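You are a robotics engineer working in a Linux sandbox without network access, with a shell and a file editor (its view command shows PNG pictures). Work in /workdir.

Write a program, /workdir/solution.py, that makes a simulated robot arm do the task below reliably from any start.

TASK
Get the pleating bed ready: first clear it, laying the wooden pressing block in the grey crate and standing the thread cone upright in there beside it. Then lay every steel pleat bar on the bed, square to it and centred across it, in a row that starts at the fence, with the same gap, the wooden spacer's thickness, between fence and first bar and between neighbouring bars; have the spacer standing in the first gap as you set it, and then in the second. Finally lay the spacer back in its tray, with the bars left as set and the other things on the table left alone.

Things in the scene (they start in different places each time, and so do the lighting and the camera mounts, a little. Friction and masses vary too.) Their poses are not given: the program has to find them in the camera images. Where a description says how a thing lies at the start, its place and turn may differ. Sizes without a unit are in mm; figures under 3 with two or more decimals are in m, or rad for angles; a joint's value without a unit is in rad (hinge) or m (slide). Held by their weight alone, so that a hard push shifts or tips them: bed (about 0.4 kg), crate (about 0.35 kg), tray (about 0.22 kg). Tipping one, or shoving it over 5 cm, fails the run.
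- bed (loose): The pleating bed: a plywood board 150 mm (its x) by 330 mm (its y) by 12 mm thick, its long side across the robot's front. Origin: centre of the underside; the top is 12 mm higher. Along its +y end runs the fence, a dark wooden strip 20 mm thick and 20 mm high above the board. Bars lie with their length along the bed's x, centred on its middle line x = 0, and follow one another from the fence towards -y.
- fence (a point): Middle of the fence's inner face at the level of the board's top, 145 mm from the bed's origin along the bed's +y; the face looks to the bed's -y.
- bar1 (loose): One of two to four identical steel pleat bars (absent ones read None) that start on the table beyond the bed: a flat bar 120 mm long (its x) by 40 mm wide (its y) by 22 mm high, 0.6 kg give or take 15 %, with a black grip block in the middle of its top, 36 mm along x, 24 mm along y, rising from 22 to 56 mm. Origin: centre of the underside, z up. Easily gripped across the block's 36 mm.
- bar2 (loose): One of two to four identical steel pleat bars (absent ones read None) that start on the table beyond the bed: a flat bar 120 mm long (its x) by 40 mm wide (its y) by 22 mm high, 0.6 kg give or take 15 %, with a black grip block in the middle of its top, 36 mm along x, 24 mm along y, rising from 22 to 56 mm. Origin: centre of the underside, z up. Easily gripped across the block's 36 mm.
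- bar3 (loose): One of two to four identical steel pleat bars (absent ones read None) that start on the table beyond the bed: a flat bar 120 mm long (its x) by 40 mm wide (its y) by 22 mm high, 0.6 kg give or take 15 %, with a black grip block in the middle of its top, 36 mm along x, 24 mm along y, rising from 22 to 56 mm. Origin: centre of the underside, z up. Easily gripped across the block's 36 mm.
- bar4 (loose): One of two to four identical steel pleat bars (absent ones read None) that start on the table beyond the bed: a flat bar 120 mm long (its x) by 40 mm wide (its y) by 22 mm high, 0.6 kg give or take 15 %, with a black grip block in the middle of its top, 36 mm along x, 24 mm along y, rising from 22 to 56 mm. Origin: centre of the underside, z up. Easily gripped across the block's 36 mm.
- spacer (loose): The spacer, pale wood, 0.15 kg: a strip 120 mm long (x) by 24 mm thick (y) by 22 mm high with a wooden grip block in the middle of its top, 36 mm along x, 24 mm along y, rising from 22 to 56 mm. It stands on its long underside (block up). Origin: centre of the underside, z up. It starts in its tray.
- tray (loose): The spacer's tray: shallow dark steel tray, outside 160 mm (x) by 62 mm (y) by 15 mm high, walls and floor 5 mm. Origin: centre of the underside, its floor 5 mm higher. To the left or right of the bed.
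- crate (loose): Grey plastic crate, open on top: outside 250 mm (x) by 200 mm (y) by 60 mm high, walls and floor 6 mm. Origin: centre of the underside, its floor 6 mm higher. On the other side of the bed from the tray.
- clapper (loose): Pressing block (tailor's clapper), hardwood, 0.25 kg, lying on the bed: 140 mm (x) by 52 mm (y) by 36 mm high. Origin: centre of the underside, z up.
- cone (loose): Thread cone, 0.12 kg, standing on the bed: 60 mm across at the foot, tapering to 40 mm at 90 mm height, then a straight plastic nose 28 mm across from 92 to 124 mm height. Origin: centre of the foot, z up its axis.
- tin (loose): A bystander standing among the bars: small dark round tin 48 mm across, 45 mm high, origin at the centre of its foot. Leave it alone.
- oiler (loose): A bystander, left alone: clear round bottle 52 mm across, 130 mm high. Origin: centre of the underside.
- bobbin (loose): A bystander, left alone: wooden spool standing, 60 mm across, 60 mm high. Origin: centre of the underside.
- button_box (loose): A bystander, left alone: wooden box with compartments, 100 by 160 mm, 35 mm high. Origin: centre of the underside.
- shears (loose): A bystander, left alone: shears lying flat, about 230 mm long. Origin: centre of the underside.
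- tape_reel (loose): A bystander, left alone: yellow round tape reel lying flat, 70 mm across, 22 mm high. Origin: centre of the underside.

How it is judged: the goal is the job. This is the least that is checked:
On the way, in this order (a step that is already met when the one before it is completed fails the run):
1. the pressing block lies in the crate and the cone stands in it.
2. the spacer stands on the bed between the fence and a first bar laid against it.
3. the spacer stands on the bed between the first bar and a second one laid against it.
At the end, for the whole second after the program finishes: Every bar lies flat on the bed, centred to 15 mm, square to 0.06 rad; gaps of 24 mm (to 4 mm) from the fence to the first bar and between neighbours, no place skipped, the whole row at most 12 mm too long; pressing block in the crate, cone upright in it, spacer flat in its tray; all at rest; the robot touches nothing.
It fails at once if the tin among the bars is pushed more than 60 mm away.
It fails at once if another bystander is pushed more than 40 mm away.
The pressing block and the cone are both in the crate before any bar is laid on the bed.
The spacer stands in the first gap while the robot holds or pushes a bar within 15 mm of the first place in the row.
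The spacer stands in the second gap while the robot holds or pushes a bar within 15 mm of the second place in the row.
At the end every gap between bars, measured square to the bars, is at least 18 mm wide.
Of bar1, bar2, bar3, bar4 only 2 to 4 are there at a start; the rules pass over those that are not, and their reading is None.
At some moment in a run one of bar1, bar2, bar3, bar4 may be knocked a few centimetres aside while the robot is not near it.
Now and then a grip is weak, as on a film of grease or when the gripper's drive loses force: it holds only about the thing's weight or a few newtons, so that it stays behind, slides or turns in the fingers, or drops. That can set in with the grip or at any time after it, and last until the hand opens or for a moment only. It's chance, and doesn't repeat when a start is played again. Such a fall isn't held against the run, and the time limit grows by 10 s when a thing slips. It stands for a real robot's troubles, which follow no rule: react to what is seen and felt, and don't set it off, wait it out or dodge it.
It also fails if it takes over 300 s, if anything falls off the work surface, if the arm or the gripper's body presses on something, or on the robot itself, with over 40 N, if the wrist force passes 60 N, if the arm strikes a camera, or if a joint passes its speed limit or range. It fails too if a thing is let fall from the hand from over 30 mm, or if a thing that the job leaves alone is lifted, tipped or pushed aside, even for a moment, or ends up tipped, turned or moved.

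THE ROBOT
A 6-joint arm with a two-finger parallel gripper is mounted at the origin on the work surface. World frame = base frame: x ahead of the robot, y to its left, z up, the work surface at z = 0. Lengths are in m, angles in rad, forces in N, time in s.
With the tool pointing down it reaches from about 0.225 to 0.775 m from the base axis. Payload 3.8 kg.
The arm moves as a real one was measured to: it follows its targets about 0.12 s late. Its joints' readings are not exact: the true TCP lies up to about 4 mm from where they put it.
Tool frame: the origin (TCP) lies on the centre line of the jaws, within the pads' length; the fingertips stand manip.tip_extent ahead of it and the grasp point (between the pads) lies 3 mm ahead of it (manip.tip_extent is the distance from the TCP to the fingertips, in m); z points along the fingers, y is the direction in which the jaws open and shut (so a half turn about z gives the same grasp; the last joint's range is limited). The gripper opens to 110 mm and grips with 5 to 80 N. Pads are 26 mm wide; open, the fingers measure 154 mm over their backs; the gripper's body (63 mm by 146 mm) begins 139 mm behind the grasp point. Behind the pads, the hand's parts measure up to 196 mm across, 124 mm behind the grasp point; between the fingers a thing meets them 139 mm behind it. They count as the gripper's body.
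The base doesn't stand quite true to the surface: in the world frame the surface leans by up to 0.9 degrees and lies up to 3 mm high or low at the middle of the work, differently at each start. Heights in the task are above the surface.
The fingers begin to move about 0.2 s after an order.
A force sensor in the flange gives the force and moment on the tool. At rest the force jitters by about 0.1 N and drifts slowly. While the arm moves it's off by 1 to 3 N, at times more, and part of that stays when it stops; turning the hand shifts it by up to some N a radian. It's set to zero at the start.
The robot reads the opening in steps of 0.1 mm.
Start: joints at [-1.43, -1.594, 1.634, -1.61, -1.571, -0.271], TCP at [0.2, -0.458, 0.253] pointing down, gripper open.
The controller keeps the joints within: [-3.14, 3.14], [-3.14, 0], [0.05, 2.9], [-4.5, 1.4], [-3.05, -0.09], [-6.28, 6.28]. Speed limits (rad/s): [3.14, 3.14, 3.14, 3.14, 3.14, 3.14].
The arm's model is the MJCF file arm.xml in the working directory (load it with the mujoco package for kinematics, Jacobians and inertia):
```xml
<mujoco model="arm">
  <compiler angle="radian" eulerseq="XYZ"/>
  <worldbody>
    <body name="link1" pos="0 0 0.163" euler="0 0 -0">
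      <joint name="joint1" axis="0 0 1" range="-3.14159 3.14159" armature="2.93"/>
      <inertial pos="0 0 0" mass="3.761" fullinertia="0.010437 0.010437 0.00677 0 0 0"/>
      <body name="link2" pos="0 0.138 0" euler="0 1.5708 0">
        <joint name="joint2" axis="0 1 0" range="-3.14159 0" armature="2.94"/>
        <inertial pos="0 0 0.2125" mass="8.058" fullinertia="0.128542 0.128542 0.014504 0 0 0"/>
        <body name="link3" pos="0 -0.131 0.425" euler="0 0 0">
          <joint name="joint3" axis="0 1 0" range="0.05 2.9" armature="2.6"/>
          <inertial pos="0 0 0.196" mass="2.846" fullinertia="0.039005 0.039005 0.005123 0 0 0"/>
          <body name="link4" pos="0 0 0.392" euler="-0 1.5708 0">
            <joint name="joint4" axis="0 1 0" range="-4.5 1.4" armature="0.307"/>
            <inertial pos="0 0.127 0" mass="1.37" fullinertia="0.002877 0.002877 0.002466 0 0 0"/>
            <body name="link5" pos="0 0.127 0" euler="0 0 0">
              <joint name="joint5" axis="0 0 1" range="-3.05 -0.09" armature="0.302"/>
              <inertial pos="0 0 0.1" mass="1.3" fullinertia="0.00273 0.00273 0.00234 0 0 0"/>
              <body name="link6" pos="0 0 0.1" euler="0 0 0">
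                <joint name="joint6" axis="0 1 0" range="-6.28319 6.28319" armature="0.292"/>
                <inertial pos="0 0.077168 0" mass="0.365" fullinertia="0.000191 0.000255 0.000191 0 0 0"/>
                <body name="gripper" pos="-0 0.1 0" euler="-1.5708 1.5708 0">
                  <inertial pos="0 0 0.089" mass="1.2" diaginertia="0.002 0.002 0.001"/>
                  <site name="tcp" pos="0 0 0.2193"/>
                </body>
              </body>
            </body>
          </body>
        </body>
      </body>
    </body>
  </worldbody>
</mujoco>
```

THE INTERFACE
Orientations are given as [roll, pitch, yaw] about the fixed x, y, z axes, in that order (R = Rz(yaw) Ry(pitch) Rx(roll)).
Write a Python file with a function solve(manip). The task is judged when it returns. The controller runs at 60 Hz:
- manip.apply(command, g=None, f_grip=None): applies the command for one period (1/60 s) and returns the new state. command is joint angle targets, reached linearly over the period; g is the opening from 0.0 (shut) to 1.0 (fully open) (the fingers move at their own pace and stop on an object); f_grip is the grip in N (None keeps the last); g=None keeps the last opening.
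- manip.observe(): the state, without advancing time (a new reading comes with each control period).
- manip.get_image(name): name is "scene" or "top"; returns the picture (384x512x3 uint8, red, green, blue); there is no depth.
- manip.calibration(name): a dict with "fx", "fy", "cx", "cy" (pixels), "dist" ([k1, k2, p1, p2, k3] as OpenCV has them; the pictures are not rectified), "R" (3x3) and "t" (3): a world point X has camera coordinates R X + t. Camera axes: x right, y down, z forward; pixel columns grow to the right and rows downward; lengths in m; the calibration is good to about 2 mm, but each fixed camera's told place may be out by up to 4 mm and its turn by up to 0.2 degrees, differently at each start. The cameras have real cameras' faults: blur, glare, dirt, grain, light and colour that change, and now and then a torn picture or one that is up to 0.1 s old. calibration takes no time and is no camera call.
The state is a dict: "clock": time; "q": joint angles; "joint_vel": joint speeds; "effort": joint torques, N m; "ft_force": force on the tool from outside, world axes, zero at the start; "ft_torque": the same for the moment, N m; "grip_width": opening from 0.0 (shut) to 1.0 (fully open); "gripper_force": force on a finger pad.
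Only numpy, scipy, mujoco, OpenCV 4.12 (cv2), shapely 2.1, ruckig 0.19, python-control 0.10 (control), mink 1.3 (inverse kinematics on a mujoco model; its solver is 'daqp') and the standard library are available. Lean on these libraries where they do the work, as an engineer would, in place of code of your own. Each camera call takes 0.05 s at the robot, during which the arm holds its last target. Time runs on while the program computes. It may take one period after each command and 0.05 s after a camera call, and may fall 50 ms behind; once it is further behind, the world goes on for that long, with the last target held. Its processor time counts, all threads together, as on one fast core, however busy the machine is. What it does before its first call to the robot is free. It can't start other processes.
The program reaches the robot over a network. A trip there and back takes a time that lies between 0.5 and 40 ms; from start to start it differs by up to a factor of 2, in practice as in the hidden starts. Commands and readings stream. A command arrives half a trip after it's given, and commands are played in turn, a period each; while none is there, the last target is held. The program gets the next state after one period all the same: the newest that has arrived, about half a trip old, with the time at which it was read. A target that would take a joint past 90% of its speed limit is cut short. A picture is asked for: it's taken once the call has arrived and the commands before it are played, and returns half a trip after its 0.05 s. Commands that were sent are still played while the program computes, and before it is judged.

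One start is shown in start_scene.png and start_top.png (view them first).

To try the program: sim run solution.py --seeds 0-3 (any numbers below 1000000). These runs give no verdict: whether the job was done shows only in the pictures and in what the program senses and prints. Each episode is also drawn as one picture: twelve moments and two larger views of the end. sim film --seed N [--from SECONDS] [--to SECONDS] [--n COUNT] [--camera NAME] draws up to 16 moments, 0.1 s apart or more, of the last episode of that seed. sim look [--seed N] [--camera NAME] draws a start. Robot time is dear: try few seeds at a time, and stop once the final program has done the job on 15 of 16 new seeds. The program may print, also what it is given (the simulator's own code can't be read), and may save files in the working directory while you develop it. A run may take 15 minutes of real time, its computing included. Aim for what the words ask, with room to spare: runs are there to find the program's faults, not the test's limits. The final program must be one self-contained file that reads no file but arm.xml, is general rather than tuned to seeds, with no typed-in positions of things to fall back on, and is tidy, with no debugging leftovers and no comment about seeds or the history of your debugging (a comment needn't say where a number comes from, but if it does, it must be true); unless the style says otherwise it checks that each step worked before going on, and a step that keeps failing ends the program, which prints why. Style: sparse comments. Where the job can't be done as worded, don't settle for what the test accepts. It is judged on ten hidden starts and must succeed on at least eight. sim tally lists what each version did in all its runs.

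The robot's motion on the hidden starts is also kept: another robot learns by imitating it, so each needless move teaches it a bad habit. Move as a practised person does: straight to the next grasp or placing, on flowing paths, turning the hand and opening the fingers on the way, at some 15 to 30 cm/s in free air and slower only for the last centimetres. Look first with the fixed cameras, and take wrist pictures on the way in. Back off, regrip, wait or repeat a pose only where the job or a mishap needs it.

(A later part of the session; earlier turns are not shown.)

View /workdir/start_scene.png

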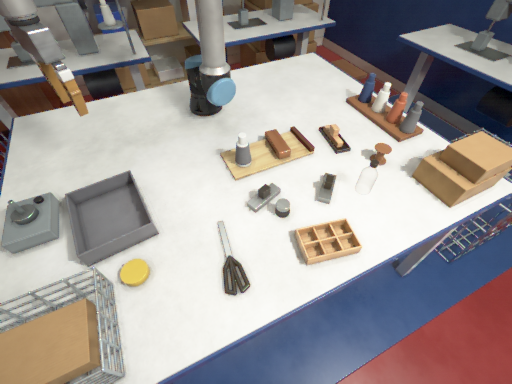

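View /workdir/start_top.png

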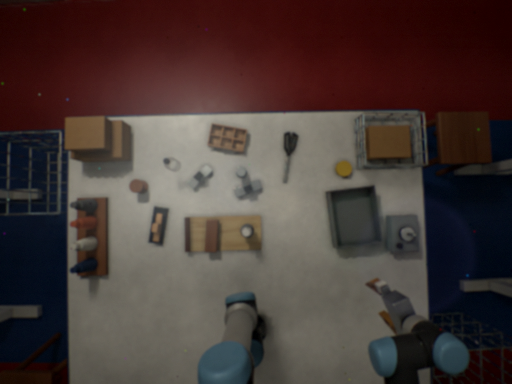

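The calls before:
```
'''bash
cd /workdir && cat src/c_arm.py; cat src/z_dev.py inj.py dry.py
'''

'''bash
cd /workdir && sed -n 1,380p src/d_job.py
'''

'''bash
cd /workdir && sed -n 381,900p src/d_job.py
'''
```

```text

# ---------------------------------------------------------------- motion

CRUISE, ACCELERATION, JOINT_SPEED = 0.28, 1.1, 1.9
FULL_OPENING = 0.110
TOOL_LENGTH = 0.22


class Arm:
    def __init__(self, manip):
        self.manip = manip
        self.model = mujoco.MjModel.from_xml_path('arm.xml')
        self.kinematics = mink.Configuration(self.model)
        self.task = mink.FrameTask('tcp', 'site', position_cost=1.0, orientation_cost=0.3, lm_damping=0.05)
        self.table, self.stretch = np.eye(4), 0.0
        self.state = manip.observe()
        self.q = np.array(self.state['q'])
        self.wrenches = deque(maxlen=16)
        self.final_opening, self.held_width = self.opening, None

    def forward(self, q):
        self.kinematics.update(q)
        return self.frame('tcp', 'site')

    def frame(self, name, kind):
        T = relative(self.table, self.kinematics.get_transform_frame_to_world(name, kind).as_matrix())
        return flat(*T[:2, 3] * self.stretch) @ T

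    def inverse(self, T, q):
        """Joint angles near q that give the tool pose T, or None if there are none."""
        unstretch = flat(*T[:2, 3] * -self.stretch / (1 + self.stretch))
        self.kinematics.update(q)
        self.task.set_target(mink.SE3.from_matrix(self.table @ unstretch @ T))
        for _ in range(30):
            if np.linalg.norm(self.task.compute_error(self.kinematics)) < 2e-5:
                q, (low, high) = self.kinematics.q, self.model.jnt_range.T
                return q if np.all((low + 0.08 < q) & (q < high - 0.08)) else None
            step = mink.solve_ik(self.kinematics, [self.task], 1.0, 'daqp', damping=1e-8, limits=[])
            self.kinematics.integrate_inplace(step, 1.0)
        return None

    @property
    def tool(self):
        return self.forward(self.q)

    @property
    def opening(self):
        return self.state['grip_width'] * FULL_OPENING

    def body(self):
        """The robot's parts as they hide things, with the fingers both where they are and where they are going."""
        hand = hand_at(self.tool, self.opening) + hand_at(self.tool, self.final_opening)[:2]
        return hand + [Thing(name, shape, self.frame(name, 'body')) for name, shape in LINKS.items()]

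    def step(self, q=None, opening=None, force=None):
        self.q = self.q if q is None else q
        self.final_opening = opening or self.final_opening
        self.state = self.manip.apply(self.q, None if opening is None else min(opening / FULL_OPENING, 1.0), force)
        self.wrenches.append(np.r_[self.state['ft_force'], self.state['ft_torque']])

    def wait(self, seconds, until=lambda: False):
        end = self.state['clock'] + seconds
        while self.state['clock'] < end:
            self.step()
            if until():
                return True
        return False

    def timed(self, poses, arrival, creep, acceleration=ACCELERATION):
        """Joint targets through the poses, one per period, ending with `creep` metres at the arrival speed."""
        knots = [self.q]
        for T in poses:
            knots.append(self.inverse(T, knots[-1]))
            if knots[-1] is None or np.abs(knots[-1] - knots[-2]).max() > 1:
                raise Mishap('the path leaves the reach of the arm')
        poses = [self.tool, *poses]
        lengths = np.cumsum([0] + [np.hypot(np.linalg.norm(A[:3, 3] - B[:3, 3]),
                                            0.04 * np.linalg.norm(A[:3, :3] - B[:3, :3])) + 1e-7
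                                   for A, B in zip(poses, poses[1:])])
        path = CubicSpline(lengths, knots)
        s, ds = np.linspace(0, lengths[-1], 600, retstep=True)
        speed = np.clip(arrival + 7 * (s[-1] - creep - s), arrival, CRUISE)
        square = np.minimum(speed, JOINT_SPEED / (np.abs(path(s, 1)).max(1) + 1e-9)) ** 2
        square[[0, -1]] = 0
        gained = 2 * acceleration * s
        square = np.minimum.accumulate(square - gained) + gained
        speed = np.sqrt(np.abs(np.minimum.accumulate((square + gained)[::-1])[::-1] - gained))
        times = np.r_[0, np.cumsum(2 * ds / (speed[1:] + speed[:-1]))]
        s = np.interp(np.arange(-2 * DT, times[-1] + 4 * DT, DT), times, s)
        return uniform_filter1d(path(s), 7, axis=0, mode='nearest'), s

    def move(self, poses, arrival=CRUISE, creep=0.0, touch=20.0, opening=None):
        """Follow the poses. Returns True if the hand met something, and then stays where it did.

        `touch` is the force that counts as contact when slow; the fingers go to `opening` on the way.
        """
        targets, s = self.timed(poses, arrival, creep)
        speeds = np.diff(s, prepend=0) / DT
        summit = np.argmax([self.forward(q)[2, 3] for q in targets[::4]]) * 4
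        readings = deque([self.state['q']], maxlen=3)
        for i, q in enumerate(targets):
            self.step(q, opening if s[i] > min(0.045, s[-1] / 3) else None)
            readings.append(self.state['q'])
            if self.held_width and self.opening < self.held_width - 5 * MM:
                self.brake(targets[i:])
                raise Mishap('it slipped out of the fingers')
            forces = np.array(self.wrenches)[:, :3]
            jolt = forces[-2:].mean(0) - np.median(forces[:10], 0)
            noise = 30 * speeds[max(0, i - 20):i + 1].max()
            landing = i > summit + 8 and s[-1] - s[i] < creep + 0.06
            if np.linalg.norm(jolt) > 20 or (landing and jolt[2] > touch + noise):
                self.step(np.array(readings[0]))
                return True
        return False

    def brake(self, targets):
        for index in np.cumsum(np.linspace(1, 0, 10)):
            self.step(np.array([np.interp(index, np.arange(len(targets)), joint) for joint in targets.T]))

    def shift(self, offset, **options):
        return self.move(line(self.tool, nudged(self.tool, offset)), **options)

    def feel(self, direction, distance, push):
        """Creep sideways, just clear of the ground, until the held thing meets the given push.

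        The push is read from the moment on the tool, which is far steadier than the force.
        """
        beyond, axis = 9 * MM, np.cross(UP, direction) / TOOL_LENGTH
        end = self.tool[:3, 3] @ direction + distance + beyond
        for _ in range(4):
            self.shift(MM * UP)
            path = line(self.tool, nudged(self.tool, (end - self.tool[:3, 3] @ direction) * direction))
            wrenches, readings = [], deque(maxlen=3)
            for q in self.timed(path, 0.006, beyond + 1.5 * MM, acceleration=0.06)[0]:
                self.step(q)
                readings.append(self.state['q'])
                wrenches.append(self.wrenches[-1])
                change = np.mean(wrenches[-2:], 0) - np.median(wrenches[:9], 0)
                if change[3:] @ axis > push:
                    break
            else:
                return False
            self.step(np.array(readings[0]))
            dragging = change[2] > 1.3
            if not dragging:
                return True
        return False


def line(A, B):
    shift, turn = B[:3, 3] - A[:3, 3], turn_between(A, B)
    count = 2 + int(np.linalg.norm(shift) / 0.015 + np.linalg.norm(turn) / 0.2)
    return [nudged(A, u * shift, u * turn) for u in np.arange(1, count + 1) / count]


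def footprints(things):
    """Outline, bottom and top of every part of the things."""
    corners = [transform(thing.T, part.corners) for thing in things for part in thing.shape.parts]
    owners = np.repeat(np.arange(len(corners)), [len(c) for c in corners])
    outlines = shapely.convex_hull(shapely.linestrings(np.vstack(corners)[:, :2], indices=owners))
    return outlines, np.array([c[:, 2].min() for c in corners]), np.array([c[:, 2].max() for c in corners])


def arch(A, B, load, obstacles, known_ground, headroom):
    """The lowest smooth arch from A to B that keeps the load, given in the tool frame, above the obstacles.

    Outside known_ground it also stays above every low bystander, wherever that stands.
    """
    side, bystander = 7 * MM, 60 * MM
    u = np.linspace(0, 1, 19)
    blend = np.c_[(1 - u) ** 3, 3 * u * (1 - u) ** 2, 3 * u ** 2 * (1 - u), u ** 3]
    shift, turn = B[:3, 3] - A[:3, 3], turn_between(A, B)
    poses = [nudged(A, f * shift, f * turn) for f in blend[:, 2:].sum(1)]
    moving, bottoms, _ = footprints([thing.at(T @ thing.T) for T in poses for thing in load])
    fixed, _, tops = footprints(obstacles)
    below = (shapely.dwithin(moving[:, None], fixed, np.where(tops > 0.08, 2.5 * side, side)) * tops).max(1)
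    below = np.maximum(below, bystander * ~shapely.contains(known_ground, moving))
    heights = np.array([T[2, 3] for T in poses])
    needed = heights + (below + headroom - bottoms).reshape(len(poses), -1).max(1)
    rounding = min(0.012 + 0.1 * np.linalg.norm(shift[:2]), 0.5 * np.linalg.norm(shift[:2]))
    controls = linprog([1.3, 1, 1, 1.3], np.vstack([-blend, [1, -1, 0, 0], [0, 0, -1, 1]]),
                       np.r_[-needed, -rounding if needed[0] > heights[0] else 0, -rounding],
                       bounds=[(heights[0], None), (0, None), (0, None), (heights[-1] + headroom, None)]).x
    poses = [nudged(T, (z - T[2, 3]) * UP) for T, z in zip(poses, blend @ controls)]
    rise = line(A, poses[0]) if controls[0] > heights[0] + MM else []
    return rise + poses[1:] + line(poses[-1], B)


def clearance(T, openings, obstacles):
    """The least distance of the hand, at any of the openings, from the obstacles."""
    points = np.vstack([transform(part.T, part.shape.points) for opening in openings for part in hand_at(T, opening)])
    near = [thing for thing in obstacles if np.linalg.norm(thing.centre - T[:3, 3]) < thing.shape.radius + 0.2]
    return min([thing.distance(points).min() for thing in near], default=FAR)



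import pickle as _pk, time as _tm, traceback as _tb, os as _os
np.set_printoptions(precision=2, suppress=True, linewidth=200)
_L={'st':[],'looks':[],'ev':[]}
def _wrap(cls,name,after):
    f=getattr(cls,name)
    def g(self,*a,**k):
        r=f(self,*a,**k);after(self,r,*a,**k);return r
    setattr(cls,name,g)
_wrap(Arm,'step',lambda s,r,*a,**k:_L['st'].append((s.q,s.state)))
_wrap(Scene,'look',lambda s,r,*a,**k:_L['looks'].append(dict(t=s.arm.state['clock'],fr=[v.frames for v in r],cam=[c.T for c in s.cameras],q=s.arm.q,st=s.arm.state,table=s.arm.table,stretch=s.arm.stretch,things=[(t.name,t.T) for t in getattr(s,'things',[])])))
_lh=Scene.locate_hand
def _s(self,v):
    a=self.arm.tool[:3,3];_lh(self,v);d=(self.arm.tool[:3,3]-a)*1e3;abs(d).max()>1.5 and print('      hand',d)
Scene.locate_hand=_s
_pr=lambda *a:a and print('     ',*a)
_rv=Scene.review
def _r(self,v,*a,**k):
    B=[t.T for t in self.things];r=_rv(self,v,*a,**k)
    _pr(*['%s%d'%(t.name[:4],i)+str(np.r_[(t.T-T)[:2,3]*1e3,100*wrap(yaw_of(t.T)-yaw_of(T),np.pi)].round(1)) for i,(t,T) in enumerate(zip(self.things,B)) if abs(t.corners-t.at(T).corners).max()>.0016],*['MISSING '+t.name for t in r]);return r
Scene.review=_r
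_put=Job.put
def _p(self,t,g):
    z=(g@np.linalg.inv(self.in_hand))[2,3];_put(self,t,g);abs(self.arm.tool[2,3]-z)>.002 and print('      touch dz %.1f'%((self.arm.tool[2,3]-z)*1e3))
Job.put=_p
_feel=Arm.feel
def _f(self,*a,**k):
    p=self.tool[:3,3];r=_feel(self,*a,**k);print('      felt',r,'%.1f'%(np.linalg.norm(self.tool[:3,3]-p)*1e3));return r
Arm.feel=_f
_wrap(Scene,'seek',lambda s,r,t,v,o,rad,*a:print('      seek',t.name,len(rad),'now %.2f found %.2f'%(scores(t,v,s.besides(t))[0],r[0][0]),(r[0][1].centre-t.centre)*1e3,'tilt %.2f'%tilt_of(r[0][1].T)))
_wrap(Job,'__init__',lambda s,r,m:_L.__setitem__('job',s))
_solve=solve
def solve(manip):
    _L['cal']={n:manip.calibration(n) for n in('scene','top')}
    try:
        _solve(manip)
        j=_L['job'];sc=j.scene;V=sc.look(3)
        print('  fence %.1f'%(j.gap_starts[0]*1e3))
        for v in V:
            bed=settle(sc.bed,[v],sc.besides(sc.bed));P=[relative(bed.T,settle(b,[v],sc.besides(b)).T) for b in j.row]
            print('  END',v.camera.name,'gaps',-np.diff([.165]+[p[1,3] for p in P])*1e3-40,'x',np.array([p[0,3] for p in P])*1e3,'yaw%',np.array([wrap(yaw_of(p),np.pi) for p in P])*100,'bed',(bed.T-sc.bed.T)[:2,3]*1e3,'%.3f'%(yaw_of(bed.T)-yaw_of(sc.bed.T)))
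    except Exception: print(_tb.format_exc()[-900:])
    finally:
        _L.pop('job',0);n='/workdir/data/r_%d.pkl'%_tm.time_ns();_pk.dump(_L,open(n,'wb'));print(n)

_rng=np.random.default_rng(_tm.time_ns());_mv=Arm.move;_n=[0]
_plan=set(PLAN)
_done=set()
def _m(self,poses,**k):
    j=_L['job']
    if self.held_width and k.get('touch')==1.8:
        name=_cur[0].name
        if name in _plan and name not in _done:
            _done.add(name);tg,s=self.timed(poses,k['arrival'],k['creep']);f=_rng.uniform(.35,.75);at=np.searchsorted(s,f*s[-1])-6;c=[0];st=self.step
            print('      INJECT drop',name,'%.2f'%f)
            def step(q=None,opening=None,force=None):
                c[0]+=1
                st(q,self.held_width+.008 if c[0]==at else 1e-6 if c[0]==at+9 else opening,force)
            self.step=step
            try:return _mv(self,poses,**k)
            finally: del self.step
    return _mv(self,poses,**k)
Arm.move=_m
_cur=[None];_wrap(Job,'pick',lambda s,r,t,*g:_cur.__setitem__(0,t))
import pickle,time,sys,solution as S,numpy as np
class M:
    def __init__(s,k): s.d=pickle.load(open(f'data/s{k}.pkl','rb'));s.s=dict(s.d['s']);s.i=0;s.Q=[];s.w=1
    def observe(s):return s.s
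    def calibration(s,n):return s.d['cal'][n]
    def get_image(s,n):s.i+=1;return s.d['im'][n][s.i%3]
    def apply(s,q,g,f):
        s.Q.append(q);s.s=dict(s.s,q=q,clock=s.s['clock']+1/60)
        if g is not None:s.s['grip_width']=g or s.w;s.s['gripper_force']=0 if g else 40
        j=s.j;s.s['ft_force']=np.zeros(3)
        if j.in_hand is not None:
            T=j.arm.tool@j.in_hand;s.s['ft_force'][2]=max(0,j.scene.ground(T[None,:2,3])[0,2]-T[2,3])*1e4
        return s.s
rv=S.Scene.review;S.Scene.review=lambda s,*a:rv(s,*a) if s.arm.state["clock"]<4 else [];lh=S.Scene.locate_hand;S.Scene.locate_hand=lambda s,v:s.arm.state["clock"]<4 and lh(s,v)
S.Arm.feel=lambda s,d,r,push:s.shift(r*d) or True
pk=S.Job.pick
def p(j,t,g,w,o): j.arm.manip.w=(w-.002)/.11;return pk(j,t,g,w,o)
S.Job.pick=p;S.print=lambda *a:L.append(a[0])
def run(k):
    global L;L=[]
    m=M(k);t=time.process_time();j=m.j=S.Job(m);t=time.process_time()-t
    try:j.run()
    except S.Failure as e:print(k,e,L)
    P=np.array([j.arm.forward(q)[:3,3] for q in m.Q])
    return '%d n=%d steps %d cpu %.1f T %.1f qd %.2f v %.2f q3min %.2f'%(k,len(j.scene.bars),len(L),t,m.s['clock'],abs(np.diff(m.Q,axis=0)).max()*60,np.linalg.norm(np.diff(P,axis=0),axis=1).max()*60,np.array(m.Q)[:,2].min()),P
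from multiprocessing import Pool
R=Pool(4).map(run,range(int(sys.argv[1])))
for l,_ in R:print(l)
import matplotlib.pyplot as pl
f,a=pl.subplots(3,figsize=(15,12));P=R[3][1];a[0].plot(P[:,1],P[:,2],'.-',ms=2);a[0].axis('equal');a[1].plot(np.linalg.norm(np.diff(P,axis=0),axis=1)*60);a[2].plot(P[:,2]);pl.savefig('pics/dry.png')
```

```text

# ---------------------------------------------------------------- the scene

BED_TOP, CRATE_FLOOR, TRAY_FLOOR = 12 * MM, 6 * MM, 5 * MM
FENCE_Y, GAP, BAR_WIDTH = 145 * MM, 24 * MM, 40 * MM
REACH = 0.8
FAINT = 0.14


def on_its_side(shape):
    return shape.resting((np.pi / 2 + (np.arctan(1 / 9) if shape is CONE else 0), 0, 0))


def has_fallen(thing):
    return tilt_of(thing.T) > 0.7


def face_up(block):
    """The pressing block's long faces look alike: take whichever is uppermost for its top."""
    middle = block.T @ pose(block.shape.centre)
    rolls = [middle @ pose(rotvec=(i * np.pi / 2, 0, 0)) for i in range(4)]
    best = np.argmin([tilt_of(T) for T in rolls])
    if best % 2:
        block.shape = CLAPPER_ON_EDGE if block.shape is CLAPPER else CLAPPER
    block.T = rolls[best] @ pose(-block.shape.centre)


class Scene:
    """Where everything is believed to be, kept up to date from the cameras."""

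    def __init__(self, manip, arm):
        self.manip, self.arm = manip, arm
        self.cameras = [Camera('scene', manip.calibration('scene'), weight=1.0, blur=0.7),
                        Camera('top', manip.calibration('top'), weight=0.5, blur=1.1)]
        self.hand_doubt = np.diag([3 * MM] * 3 + [0.005, 0.005, 0.012, 0.005]) ** 2
        self.released = {}
        self.first_views = views = self.look(frames=3)
        furniture = self.find_furniture(views)
        marks = sightings(views, furniture, furniture)
        align_cameras(self.cameras, marks)
        self.bars, self.bystanders = self.find_bars(views, furniture)
        self.things = furniture + self.bars + self.bystanders
        arm.table = align_cameras(self.cameras, marks | sightings(views, self.bars, self.things))
        self.bed, self.crate, self.tray, self.clapper, self.cone = furniture
        self.tray.T = settle(self.tray, views, self.besides(self.tray)).T
        self.spacer, self.tray.shape = Thing('spacer', SPACER, self.tray.T @ flat(z=TRAY_FLOOR)), TRAY
        self.things.append(self.spacer)
        self.movable = [self.clapper, self.cone, self.spacer, *self.bars]
        for thing in self.besides(*self.bystanders, self.tray):
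            thing.T = settle(thing, views, self.besides(thing)).T
        self.first_centres = {thing: thing.centre for thing in self.movable}
        self.usual = {thing: scores(thing, views, self.besides(thing))[0] for thing in self.things}

    def look(self, frames=1):
        robot = self.arm.body()
        return [View(camera, [self.manip.get_image(camera.name) for _ in range(frames)], robot)
                for camera in self.cameras[::-1]][::-1]

    def besides(self, *things):
        return [other for other in self.things if other not in things]

    def locate_hand(self, views):
        """Match the arm's readings to the palm as seen; the match matters most over the bed."""
        fingers_stick_out = self.arm.opening > 0.058
        for view in views[:1] if fingers_stick_out else views:
            body = self.arm.body()
            palm = next(part for part in body if part.shape is PALM)
            view = View(view.camera, view.frames, [part for part in body if part.name in LINKS])
            seen = refine(palm, [view], axes=SLIDING, reaches=(2.5, 2, 2, 1.5, 1, 1))
            noise = 0.9 * MM / view.camera.weight + 0.01 * np.sum((palm.centre - self.bed.centre)[:2] ** 2)
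            self.correct_hand(palm.centre, seen.centre, null_space([view.camera.eye - palm.centre]).T, noise)

    def correct_hand(self, read, seen, directions, noise):
        """Kalman update of the arm's shift, turn and stretch, from a point on the hand as read and as seen."""
        pivot = self.bed.T[:3, 3]
        H = np.c_[directions, np.cross(read - pivot, directions), directions[:, :2] @ read[:2]]
        miss = directions @ (seen - read)
        weight = np.linalg.inv(H @ self.hand_doubt @ H.T + noise ** 2 * np.eye(len(H)))
        if miss @ weight @ miss < 25:
            gain = self.hand_doubt @ H.T @ weight
            move = gain @ miss
            self.arm.table = self.arm.table @ pose(pivot - move[:3], -move[3:6]) @ pose(-pivot)
            self.arm.stretch += move[6]
            self.hand_doubt -= gain @ H @ self.hand_doubt

    @staticmethod
    def find_furniture(views):
        def find(name, shape, places, yaws=None):
            fits = search(name, shape, views, places, yaws=yaws, count=2)
            if not fits or fits[0][0] < 0.12:
                raise Mishap(f"the {name} can't be seen")
            return fits[0][1]

        bed = find('bed', BED, level(grid((0.5, 0), (0.2, 0.24), 0.01)), np.arange(-0.42, 0.43, 0.07))
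        on_bed = transform(bed.T, level(grid((0, 0), (0.07, 0.15), 0.005), BED_TOP))
        xy, bed_y = grid((0.45, 0), (0.24, 0.6), 0.012), bed.T[1, 3]
        crate = find('crate', CRATE, level(xy[np.abs(xy[:, 1] - bed_y) > 0.24]))
        xy = grid((0.45, 0), (0.24, 0.6), 0.005)
        xy = xy[(xy[:, 1] - bed_y) * np.sign(bed_y - crate.T[1, 3]) > 0.18]
        tray = find('tray', FULL_TRAY, likely(views[0], level(xy), PALE, 0.05))
        return [bed, crate, tray, find('pressing block', CLAPPER, on_bed), find('cone', CONE, on_bed)]

    @staticmethod
    def find_bars(views, furniture):
        """The bars, and the two bystanders among them that paths must mind."""
        xy = clear_of(grid((furniture[0].T[0, 3] + 0.2, 0), (0.2, 0.5), 0.004), furniture, 0.012)
        places = level(xy[np.linalg.norm(xy, axis=1) < REACH])
        fits = search('bar', BAR, views, likely(views[0], places, DARK, 0.03), furniture, count=12)
        fits = apart([(score * np.sqrt(np.prod([max(block_contrast(bar, view), 0) for view in views])), bar)
                      for score, bar in fits], 4)
        bars = [bar for rank, (merit, bar) in enumerate(fits) if merit > (0.05 if rank < 2 else 0.09)]
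        if len(bars) < 2:
            raise Mishap('fewer than two bars can be seen')
        places = level(clear_of(xy, bars, 0.02))
        return bars, [thing for name, shape, height in (('tin', TIN, 0), ('oiler', OILER, 0.12))
                      for _, thing in search(name, shape, views, likely(views[0], places, DARK, height), count=3)[:1]]

    def ground(self, xy):
        z = np.zeros(len(xy))
        for support, height in ((self.bed, BED_TOP), (self.crate, CRATE_FLOOR), (self.tray, TRAY_FLOOR)):
            z[shapely.contains_xy(support.outline, *xy.T)] = height
        return level(xy, z)

    def note_release(self, thing):
        self.released[thing] = self.arm.q
        self.usual[thing] = min(self.usual[thing], 0.4 if thing.shape is BAR else 0.3)

    def review(self, views, things, lost=()):
        """Follow the things that the robot doesn't hide, seek the lost ones, and return those not found."""
        doubtful = dict.fromkeys(lost, 0.0)
        for thing in things:
            exposure, others = max(view.exposure(thing) for view in views), self.besides(thing, *lost)
            if thing in lost or exposure < 0.7:
                continue
            near = refine(thing, views, others, reaches=(2, 1.2, 1))
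            if thing in self.released or np.linalg.norm(near.centre - thing.centre) > 2 * MM:
                near = settle(near, views, others)
            score = scores(near, views, others)[0]
            if score < 0.72 * self.usual[thing]:
                doubtful[thing] = score
            elif exposure > 0.85:
                self.update(thing, near, score)
        upset = any(score < FAINT for score in doubtful.values())
        for thing, score in list(doubtful.items()):
            others = self.besides(thing, *[other for other in doubtful if doubtful[other] < FAINT])
            places = self.ground(grid(thing.centre[:2], 0.09, 0.005))
            best, found = self.seek(thing, views, others, places, [np.eye(4)], PLANAR)[0]
            needed = min(0.4, 0.9 * self.usual[thing]) if thing in lost else 0.25
            if best > max(1.5 * score, needed) and views[0].exposure(found) > 0.7:
                self.released.pop(thing, None)
                thing.T, self.usual[thing] = settle(found, views, others).T, best
            elif score > FAINT:
                self.usual[thing] = score
            else:
                continue
            del doubtful[thing]
        if upset:
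            self.follow_furniture(views)
        return list(doubtful)

    def follow_furniture(self, views):
        for thing in (self.bed, self.crate, self.tray):
            others = self.besides(thing)
            if max(view.exposure(thing) for view in views) > 0.7:
                seen = settle(thing, views, others)
                if scores(seen, views, others)[0] < 0.6 * self.usual[thing]:
                    places, yaws = level(grid(thing.T[:2, 3], 0.05, 0.004)), np.arange(-0.2, 0.21, 0.04)
                    seen = search(thing.name, thing.shape, views, places, others, yaw_of(thing.T) + yaws)[0][1]
                    seen = settle(seen, views, others)
                if (np.linalg.norm(seen.corners - thing.corners, axis=1).mean() > 2.5 * MM
                        and scores(seen, views, others)[0] > 1.05 * scores(thing, views, others)[0]):
                    thing.T = seen.T

    def update(self, thing, seen, score):
        """Take a sighting in; small differences are mostly noise, and are averaged."""
        shift, turn = seen.T[:3, 3] - thing.T[:3, 3], turn_between(thing.T, seen.T)
        q = self.released.pop(thing, None)
        if q is not None and thing.shape in (BAR, SPACER):
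            tool = self.arm.forward(q)
            self.correct_hand(tool[:3, 3], seen.centre, tool[None, :3, 1], (0.7 if thing.shape is BAR else 1.2) * MM)
        thing.T = nudged(thing.T, shift * (1 if q is not None or np.linalg.norm(shift) > 3 * MM else 0.5),
                         turn * (1 if np.linalg.norm(turn) > 0.055 else 0.35))
        self.usual[thing] = score

    def seek(self, thing, views, others, places, rests, axes):
        """Fits of the thing over the places, in any of the resting poses, best first."""
        fits = [fit for rest in rests
                for fit in search(thing.name, thing.shape, views, places, others, rest=rest, axes=axes)
                if self.possible(fit[1], others)]
        return sorted(fits, key=lambda fit: -fit[0]) + [(0.0, thing)]

    @staticmethod
    def possible(thing, others):
        core = transform(thing.T, thing.shape.core)
        return thing.corners[:, 2].min() > -6 * MM and all(other.distance(core).min() > 0 for other in others)

    def recover(self, views, missing):
        """Find things that fell, where the pictures have changed: upright, on their side, or propped up."""
        for i, thing in enumerate(missing):
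            others, shape = self.besides(*missing[i:]), thing.shape
            places = self.ground(grid(thing.centre[:2], 0.4, 0.006))
            new = np.all([view.differs(first, places + 0.02 * UP) for view, first in zip(views, self.first_views)], 0)
            new |= np.linalg.norm((places - self.first_centres[thing])[:, :2], axis=1) < 0.06
            radius = np.linalg.norm(places, axis=1)
            places = places[new & (radius > 0.2) & (radius < REACH)]
            rests = [np.eye(4), on_its_side(shape)]
            fits = self.seek(thing, views, others, places, rests, FREE)
            if fits[0][0] < (0.5 if thing is self.clapper else 0.38):
                leaning = [shape.resting(turn_between(np.eye(4), pose(rotvec=lean) @ rest)) for rest in rests
                           for lean in ((0, 0.25, 0), (0, -0.55, 0), (0.4, 0, 0), (-0.3, 0, 0), (-0.8, 0, 0))]
                perched = [flat(z=z) @ rest for rest in rests for z in (0.012, 0.025, 0.05)]
                near = places[np.linalg.norm((places - thing.centre)[:, :2], axis=1) < 0.2]
                fits += self.seek(thing, views, others, near, leaning + perched, FREE)
            fits = [self.shake_down(*fit, views, others) for fit in apart(fits, 3) if fit[0] > 0]
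            score, found = max(fits, key=lambda fit: fit[0], default=(0.0, thing))
            if score < 0.27:
                raise Mishap(f"the {thing.name} can't be found")
            self.released.pop(thing, None)
            thing.T, self.usual[thing] = found.T, score
            if thing is self.clapper:
                face_up(thing)
            floor = self.ground(thing.centre[None, :2])[0, 2]
            standing = settle(thing.at(flat(*thing.centre[:2], floor, yaw_of(thing.T))), views, others)
            if tilt_of(thing.T) < 0.15 and scores(standing, views, others)[0] > 0.9 * score:
                thing.T = standing.T

    def shake_down(self, score, thing, views, others):
        """Improve a fit by refitting it from nearby poses."""
        for jog in np.random.default_rng(0).normal(size=(30, 2, 3)):
            jogged = pose(thing.centre + 0.006 * jog[0], 0.17 * jog[1]) @ pose(-thing.centre) @ thing.T
            trial = refine(thing.at(jogged), views, others, FREE)
            merit = scores(trial, views, others)[0]
            if merit > score and self.possible(trial, others):
                score, thing = merit, trial
        return score, thing


# ---------------------------------------------------------------- the job

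@dataclass
class Pinch:
    """Where the jaws go on a thing: `depth` is how far the TCP stays behind the point at `height` on its axis."""
    width: float
    height: float
    depth: float
    yaw: float = 0.0


BLOCK_PINCHES = [Pinch(36 * MM, 39 * MM, 13 * MM, np.pi / 2), Pinch(36 * MM, 36 * MM, 22 * MM, np.pi / 2)]
PINCHES = {BAR: BLOCK_PINCHES, SPACER: BLOCK_PINCHES,
           CLAPPER: [Pinch(52 * MM, 18 * MM, 13 * MM), Pinch(52 * MM, 18 * MM, 24 * MM)],
           CLAPPER_ON_EDGE: [Pinch(36 * MM, 26 * MM, 13 * MM), Pinch(36 * MM, 26 * MM, 28 * MM)],
           CONE: [Pinch(28 * MM, 107 * MM, 12 * MM), Pinch(28 * MM, 110 * MM, 19 * MM),
                  Pinch(48 * MM, 70 * MM, 12 * MM)]}
GRIP_FORCE = 25
MAX_LEAN = 0.95
HALF_TURN = flat(yaw=np.pi)
POINTING_DOWN = pose(rotvec=(np.pi, 0, 0))
STAND_OFF, PAD_SQUASH, LET_GO = 6 * MM, 2 * MM, 18 * MM
MAX_TRIES = 5


def comfortable(tool):
    """Whether the hand leans little enough, and keeps its wrist off the base and over the working area."""
    lean, wrist = tilt_of(tool @ POINTING_DOWN), transform(tool, -0.32 * UP)
    return lean < 0.3 or (lean < MAX_LEAN and 0.28 < np.linalg.norm(wrist[:2]) < 0.75 and abs(wrist[1]) < 0.55)


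class Job:
    def __init__(self, manip):
        self.arm = Arm(manip)
        self.scene = persist(lambda: Scene(manip, self.arm))
        self.row = []
        self.gauged = 0
        self.gap_starts = {0: FENCE_Y}
        self.in_hand = None

    def run(self):
        tries = Counter()
        while True:
            step = self.next_step()
            if step is None:
                self.take_stock()
                step = self.next_step()
                if step is None:
                    return
            label, thing, *_ = step
            tries[label] += 1
            if tries[label] > MAX_TRIES:
                raise Failure(f'{label} has failed {MAX_TRIES} times')
            print(f"{self.arm.state['clock']:5.1f} s: {label}")
            try:
                self.carry_out(step)
            except Mishap as mishap:
                print(f"{self.arm.state['clock']:5.1f} s: {mishap}")
                self.abandon(thing)
                self.take_stock([thing])

    # What to do next

    def next_step(self, held=None):
        """(label, thing, goal, way of setting it down) for the first thing out of place, or None."""
        scene = self.scene
        for thing in (scene.clapper, scene.cone):
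            if not self.stands_in(thing, scene.crate):
                return f'putting the {thing.name} in the crate', thing, self.crate_place(thing), self.put
        unset = []
        for k in range(len(scene.bars)):
            if not self.bar_is_set(k):
                unset.append(k)
            elif not unset:
                self.gap_starts[k + 1] = self.row_position(self.row[k]) - BAR_WIDTH / 2
        if not unset:
            return None if self.stands_in(scene.spacer, scene.tray) else self.step_aside(scene.spacer)
        k = self.row.index(held) if held in self.row[2:] else unset[0]
        if self.gauged <= k < 2 and not self.spacer_is_in(k):
            return self.bed_step(f'standing the spacer in gap {k + 1}', scene.spacer, k)
        if k == len(self.row):
            goal = self.bed_place(BAR, k)[:3, 3]
            self.row.append(min((bar for bar in scene.bars if bar not in self.row),
                                key=lambda bar: np.linalg.norm(bar.centre - goal)))
        return self.bed_step(f'setting bar {k + 1}', self.row[k], k)

    def bed_step(self, label, thing, k):
        goal = self.bed_place(thing.shape, k)
        if tilt_of(thing.T) > 0.6:
            return self.step_aside(thing)
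        for other in (self.scene.spacer, *self.scene.bars):
            if other is not thing and thing.at(goal).overlaps(other, 4 * MM):
                return self.step_aside(other, [thing.at(goal)])
        return label, thing, goal, partial(self.set_on_bed, k)

    def step_aside(self, thing, keep_free=()):
        if tilt_of(thing.T) > 0.6:
            return f'standing the {thing.name} up', thing, self.free_place(thing, keep_free), self.put
        if thing is self.scene.spacer:
            return 'laying the spacer in its tray', thing, self.scene.tray.T @ flat(z=TRAY_FLOOR), self.put
        return 'moving a bar out of the way', thing, self.free_place(thing, keep_free), self.put

    @staticmethod
    def stands_in(thing, container):
        return tilt_of(thing.T) < 0.1 and thing.T[2, 3] < 11 * MM and container.outline.contains(thing.outline)

    def row_position(self, thing):
        return self.scene.bed.local(thing.T[:3, 3])[1]

    def bed_place(self, shape, k):
        y = self.gap_starts[k] - (GAP / 2 if shape is SPACER else GAP + BAR_WIDTH / 2)
        return self.scene.bed.T @ flat(0, y, BED_TOP)

    def lies_at(self, thing, k, across, along, skew):
        T = relative(self.bed_place(thing.shape, k), thing.T)
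        return (np.all(np.abs(T[:3, 3]) < (across, along, 5 * MM))
                and abs(wrap(yaw_of(T), np.pi)) < skew and tilt_of(T) < 0.1)

    def bar_is_set(self, k):
        return (k < len(self.row) and self.gauged > min(k, 1)
                and self.lies_at(self.row[k], k, across=9 * MM, along=2.8 * MM, skew=0.045))

    def spacer_is_in(self, k):
        return self.lies_at(self.scene.spacer, k, across=16 * MM, along=5 * MM, skew=0.08)

    def crate_place(self, thing):
        crate = self.scene.crate
        if thing is self.scene.clapper and not self.stands_in(self.scene.cone, crate):
            return crate.T @ flat(-0.04 * np.sign(crate.T[0, 0]), 0, CRATE_FLOOR, np.pi / 2)
        mate = (self.scene.cone if thing is self.scene.clapper else self.scene.clapper).outline
        limits = shapely.union(crate.outline.buffer(-CRATE_FLOOR).exterior, mate)
        places = [crate.T @ flat(x, y, CRATE_FLOOR, np.pi / 2) for x, y in grid((0, 0), (0.075, 0.045), 0.015)]
        room = shapely.distance(footprints([thing.at(T) for T in places])[0], limits).reshape(len(places), -1).min(1)
        return places[np.argmax(room - [0.02 * np.linalg.norm(T[:3, 3] - crate.T[:3, 3]) for T in places])]

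    def free_place(self, thing, keep_free):
        """The nearest roomy place on the bed, or on the bare table between the bed and the robot."""
        bed = self.scene.bed
        taken = shapely.union_all([t.outline for t in (*self.scene.besides(thing, bed), *keep_free)])
        places = [bed.T @ flat(x, y, z) for x, z in ((0, BED_TOP), (-0.15, 0)) for y in np.arange(-0.13, 0.1, 0.02)]
        return max(places, key=lambda T: min(thing.at(T).outline.distance(taken), 0.06)
                   - 0.1 * np.linalg.norm(T[:3, 3] - thing.centre))
```

```text
    def open_ground(self, thing):
        """Where to lay a fallen thing, still on its side, if there is no room to right it where it is."""
        up = thing.T[2]
        spin = np.arctan2(up[0], up[1]) if thing.shape is CONE else np.pi * (up[1] < 0)
        return self.free_place(thing, ()) @ on_its_side(thing.shape) @ flat(yaw=spin)

    # Handling

    def grasps(self, thing):
        """(penalty, tool pose in the thing's frame, width); the hand leans only for a thing that isn't upright."""
        upright = tilt_of(thing.T) < 0.2
        leans = [0] if upright else np.arange(-1.6, 1.7, 0.2)
        shifts = (0, -0.022, 0.022) if thing is self.scene.clapper else [0]
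        offsets = (0, -0.008, 0.008)
        if thing.shape.period:
            spins = [0]
        elif upright:
            spins = yaw_of(relative(thing.T, self.arm.tool)) + np.array([0, np.pi / 2])
        else:
            spins = np.arctan2(thing.T[2, 1], thing.T[2, 0]) + np.array([0, -0.5, 0.5])
        pinches = enumerate(PINCHES[thing.shape])
        for (i, pinch), (j, spin), lean, x, y in product(pinches, enumerate(spins), leans, shifts, offsets):
            grasp = flat(x, 0, pinch.height, pinch.yaw + spin) @ pose(rotvec=(0, lean, 0)) @ flat(0, y, pinch.depth)
            yield 3 * i + (j > 0) + 40 * abs(x) + 300 * abs(y), grasp @ POINTING_DOWN, pinch.width

    def grasp_options(self, thing, goals):
        """(cost, grasp, width, opening, goal) for every way to take the thing to a goal with room for the hand."""
        bed = self.scene.bed
        obstacles = self.scene.besides(thing, bed) + [Thing('fence', FENCE, bed.T)]
        ground = [bed, Thing('table', TABLE, np.eye(4))]
        for penalty, grasp, width in self.grasps(thing):
            start = thing.T @ grasp
            ends = [goal for goal in goals if comfortable(goal @ grasp)]
            if not ends or not comfortable(start) or clearance(start, [width, width + 0.028], ground) < MM:
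                continue
            room, opening = max((min(clearance(start, [width, width + extra / 2, width + extra], obstacles), 0.008),
                                 width + extra) for extra in (0.028, LET_GO))
            for goal in ends if room > 0 else ():
                room_there = min(clearance(goal @ grasp, [width + LET_GO], obstacles), 0.008)
                lean = sum(tilt_of(T @ grasp @ POINTING_DOWN) ** 2 for T in (thing.T, goal))
                for G in (grasp, grasp @ HALF_TURN) if room_there > 0 else ():
                    turns = np.linalg.norm([turn_between(self.arm.tool, thing.T @ G), turn_between(thing.T, goal)], axis=1)
                    yield penalty + 4 * lean + turns.sum() - 300 * (room + room_there), G, width, opening, goal

    def choose_grasp(self, thing, goal):
        """The cheapest option that the arm can reach, or None."""
        if thing.shape.period or tilt_of(goal) > 0.1:
            goals = [goal, flat(*thing.at(goal).centre, np.pi) @ pose(-thing.at(goal).centre) @ goal]
        else:
            goals = [flat(*goal[:3, 3], yaw_of(thing.T) + i * np.pi / 4) for i in range(8 if has_fallen(thing) else 1)]
        for _, grasp, width, opening, end in sorted(self.grasp_options(thing, goals), key=lambda option: option[0]):
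            q = self.arm.q
            for T, lift in product((thing.T @ grasp, end @ grasp), (0.08, 0)):
                q = q if q is None else self.arm.inverse(nudged(T, lift * UP), q)
            if q is not None:
                return grasp, width, opening, end
        return None

    def route(self, goal, opening, thing=None):
        tool = self.arm.tool
        load = hand_at(np.eye(4), opening)
        load += [thing.at(self.in_hand)] if thing else hand_at(np.eye(4), self.arm.opening)
        may_swing = thing is not None and has_fallen(thing)
        return arch(tool, goal, load, self.scene.besides(thing), self.scene.bed.outline.buffer(5 * MM),
                    headroom=0.04 if may_swing else 0.013)

    def carry_out(self, step):
        _, thing, goal, _ = step
        plan = self.choose_grasp(thing, goal)
        if plan:
            *grip, end = plan
            self.pick(thing, *grip)
            _, due, latest_goal, set_down = self.next_step(thing) or step
            if due is thing:
                set_down(thing, latest_goal @ relative(goal, end))
        elif has_fallen(thing) and (plan := self.choose_grasp(thing, self.open_ground(thing))):
            *grip, end = plan
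            self.pick(thing, *grip)
            self.put(thing, end)
        else:
            raise Mishap(f'there is no safe way to take hold of the {thing.name}')
        self.release(thing)

    def pick(self, thing, grasp, width, opening):
        """Grip the thing, looking round as the fingers close."""
        arm = self.arm
        target = thing.T @ grasp
        if arm.move(self.route(target, opening), arrival=0.04, touch=5, opening=opening):
            if np.linalg.norm(arm.tool[:3, 3] - target[:3, 3]) > 8 * MM:
                raise Mishap(f'the hand met something on its way to the {thing.name}')
            arm.shift(3 * MM * UP)
        arm.step(opening=0, force=GRIP_FORCE)
        arm.final_opening = width
        arm.wait(0.13)
        self.look_round(thing)
        arm.wait(1, lambda: arm.state['gripper_force'] > 0.7 * GRIP_FORCE or arm.opening < width - 8 * MM)
        arm.step()
        if abs(arm.opening + PAD_SQUASH - width) > (7 if thing.shape is CONE else 3.5) * MM:
            raise Mishap(f'the fingers did not close properly on the {thing.name}')
        self.in_hand, arm.held_width = relative(arm.tool, thing.T), arm.opening
        self.in_hand[1, 3] = 0

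    def put(self, thing, goal):
        """Carry the thing to the goal and lower it until it is felt to stand."""
        arm, overshoot = self.arm, 10 * MM
        target = goal @ np.linalg.inv(self.in_hand)
        path = self.route(target, arm.opening, thing) + line(target, nudged(target, -overshoot * UP))
        if not arm.move(path, arrival=0.012, creep=overshoot + 3 * MM, touch=1.8):
            raise Mishap(f'the {thing.name} did not come to stand')
        miss = arm.tool[:3, 3] - target[:3, 3]
        if np.linalg.norm(miss[:2]) > 5 * MM or miss[2] > 28 * MM:
            raise Mishap(f'the {thing.name} met something on the way')
        thing.T = nudged(goal, (*miss[:2], 0))
        self.in_hand = relative(arm.tool, thing.T)

    def set_on_bed(self, k, thing, goal):
        """Land the thing clear of its neighbours, then bring it home: by touch where the spacer serves."""
        arm, scene = self.arm, self.scene
        towards_fence = scene.bed.T[:3, 1]
        by_touch = thing is scene.spacer or (k < 2 and self.spacer_is_in(k))
        spacer_behind = not by_touch and thing.at(goal).overlaps(scene.spacer, -STAND_OFF)
        away = -1 if by_touch else np.sign((goal[:3, 3] - scene.spacer.centre) @ towards_fence) * spacer_behind
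        self.put(thing, nudged(goal, away * STAND_OFF * towards_fence))
        if spacer_behind:
            arm.shift(MM * UP - away * STAND_OFF * towards_fence, arrival=0.012)
        if not by_touch:
            return
        if not arm.feel(towards_fence, STAND_OFF, push=0.7 if thing is scene.spacer else 1.2):
            raise Mishap(f'the {thing.name} found nothing to lie against')
        if thing is not scene.spacer:
            self.gauged = max(self.gauged, k + 1)
        self.in_hand = relative(arm.tool, goal)

    def let_go(self, thing):
        """Order the fingers open; returns the test for their being so."""
        arm = self.arm
        if self.in_hand is not None:
            thing.T = arm.tool @ self.in_hand
        opening = max((arm.held_width or PINCHES[thing.shape][0].width) + LET_GO, arm.opening + 0.012)
        self.in_hand = arm.held_width = None
        arm.step(opening=opening)
        return lambda: arm.opening > min(opening, FULL_OPENING) - 0.01

    def release(self, thing):
        is_open = self.let_go(thing)
        self.scene.note_release(thing)
        missing = self.look_round(thing)
        self.arm.wait(1, is_open)
        if missing:
            self.take_stock()

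    def look_round(self, between_fingers):
        scene = self.scene
        views = scene.look()
        scene.locate_hand(views)
        if between_fingers is scene.spacer and not self.row:
            scene.bed.T = settle(scene.bed, views, scene.besides(scene.bed)).T
        missing = scene.review(views, [thing for thing in scene.besides(between_fingers)
                                       if thing.shape in (BAR, SPACER) or thing in scene.released])
        if self.gauged and self.spacer_is_in(0):
            # The first bar was set by touch, so it marks the fence better than the bed's own outline does.
            fence_y = self.row_position(self.row[0]) + BAR_WIDTH / 2 + GAP
            if -3 * MM < fence_y - FENCE_Y < 6 * MM:
                self.gap_starts[0] = FENCE_Y + 0.75 * (fence_y - FENCE_Y)
        return missing

    # Mishaps

    def abandon(self, thing):
        """Free the hand after a mishap, first lowering anything that it still holds."""
        arm = self.arm
        if arm.held_width and arm.opening > arm.held_width - 5 * MM:
            arm.wait(0.3)
            drop = thing.at(arm.tool @ self.in_hand).corners[:, 2].min() + 5 * MM
            with suppress(Mishap):
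                arm.shift(-drop * UP, arrival=0.02, creep=drop, touch=2.5)
        arm.wait(1, self.let_go(thing))

    def stand_back(self):
        """Draw the hand in towards the base, out of both cameras' way."""
        tool = self.arm.tool
        goal = flat(*0.27 * unit(tool[:2, 3]), 0.2, yaw_of(tool)) @ POINTING_DOWN
        if np.linalg.norm(goal[:3, 3] - tool[:3, 3]) > 0.02:
            self.arm.move(self.route(goal, self.arm.opening))
            self.arm.wait(0.2)

    def take_stock(self, lost=()):
        """Lift the hand clear and check on everything, standing back only if something can't be found."""
        arm, scene = self.arm, self.scene

        def look_everywhere():
            self.stand_back()
            views = scene.look(frames=3)
            scene.recover(views, scene.review(views, scene.movable, missing))

        if arm.tool[2, 3] < 0.13:
            arm.shift((0.14 - arm.tool[2, 3]) * UP)
        arm.wait(0.35 if lost else 0.1)
        missing = scene.review(scene.look(), scene.movable, lost)
        if missing:
            persist(look_everywhere)


def persist(action, tries=3):
    for _ in range(tries):
        try:
            return action()
        except Mishap as mishap:
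            reason = str(mishap)
    raise Failure(reason)


def solve(manip):
    try:
        Job(manip).run()
        print('The pleating bed is ready.')
    except Failure as failure:
        print(f'Stopped: {failure}.')
```

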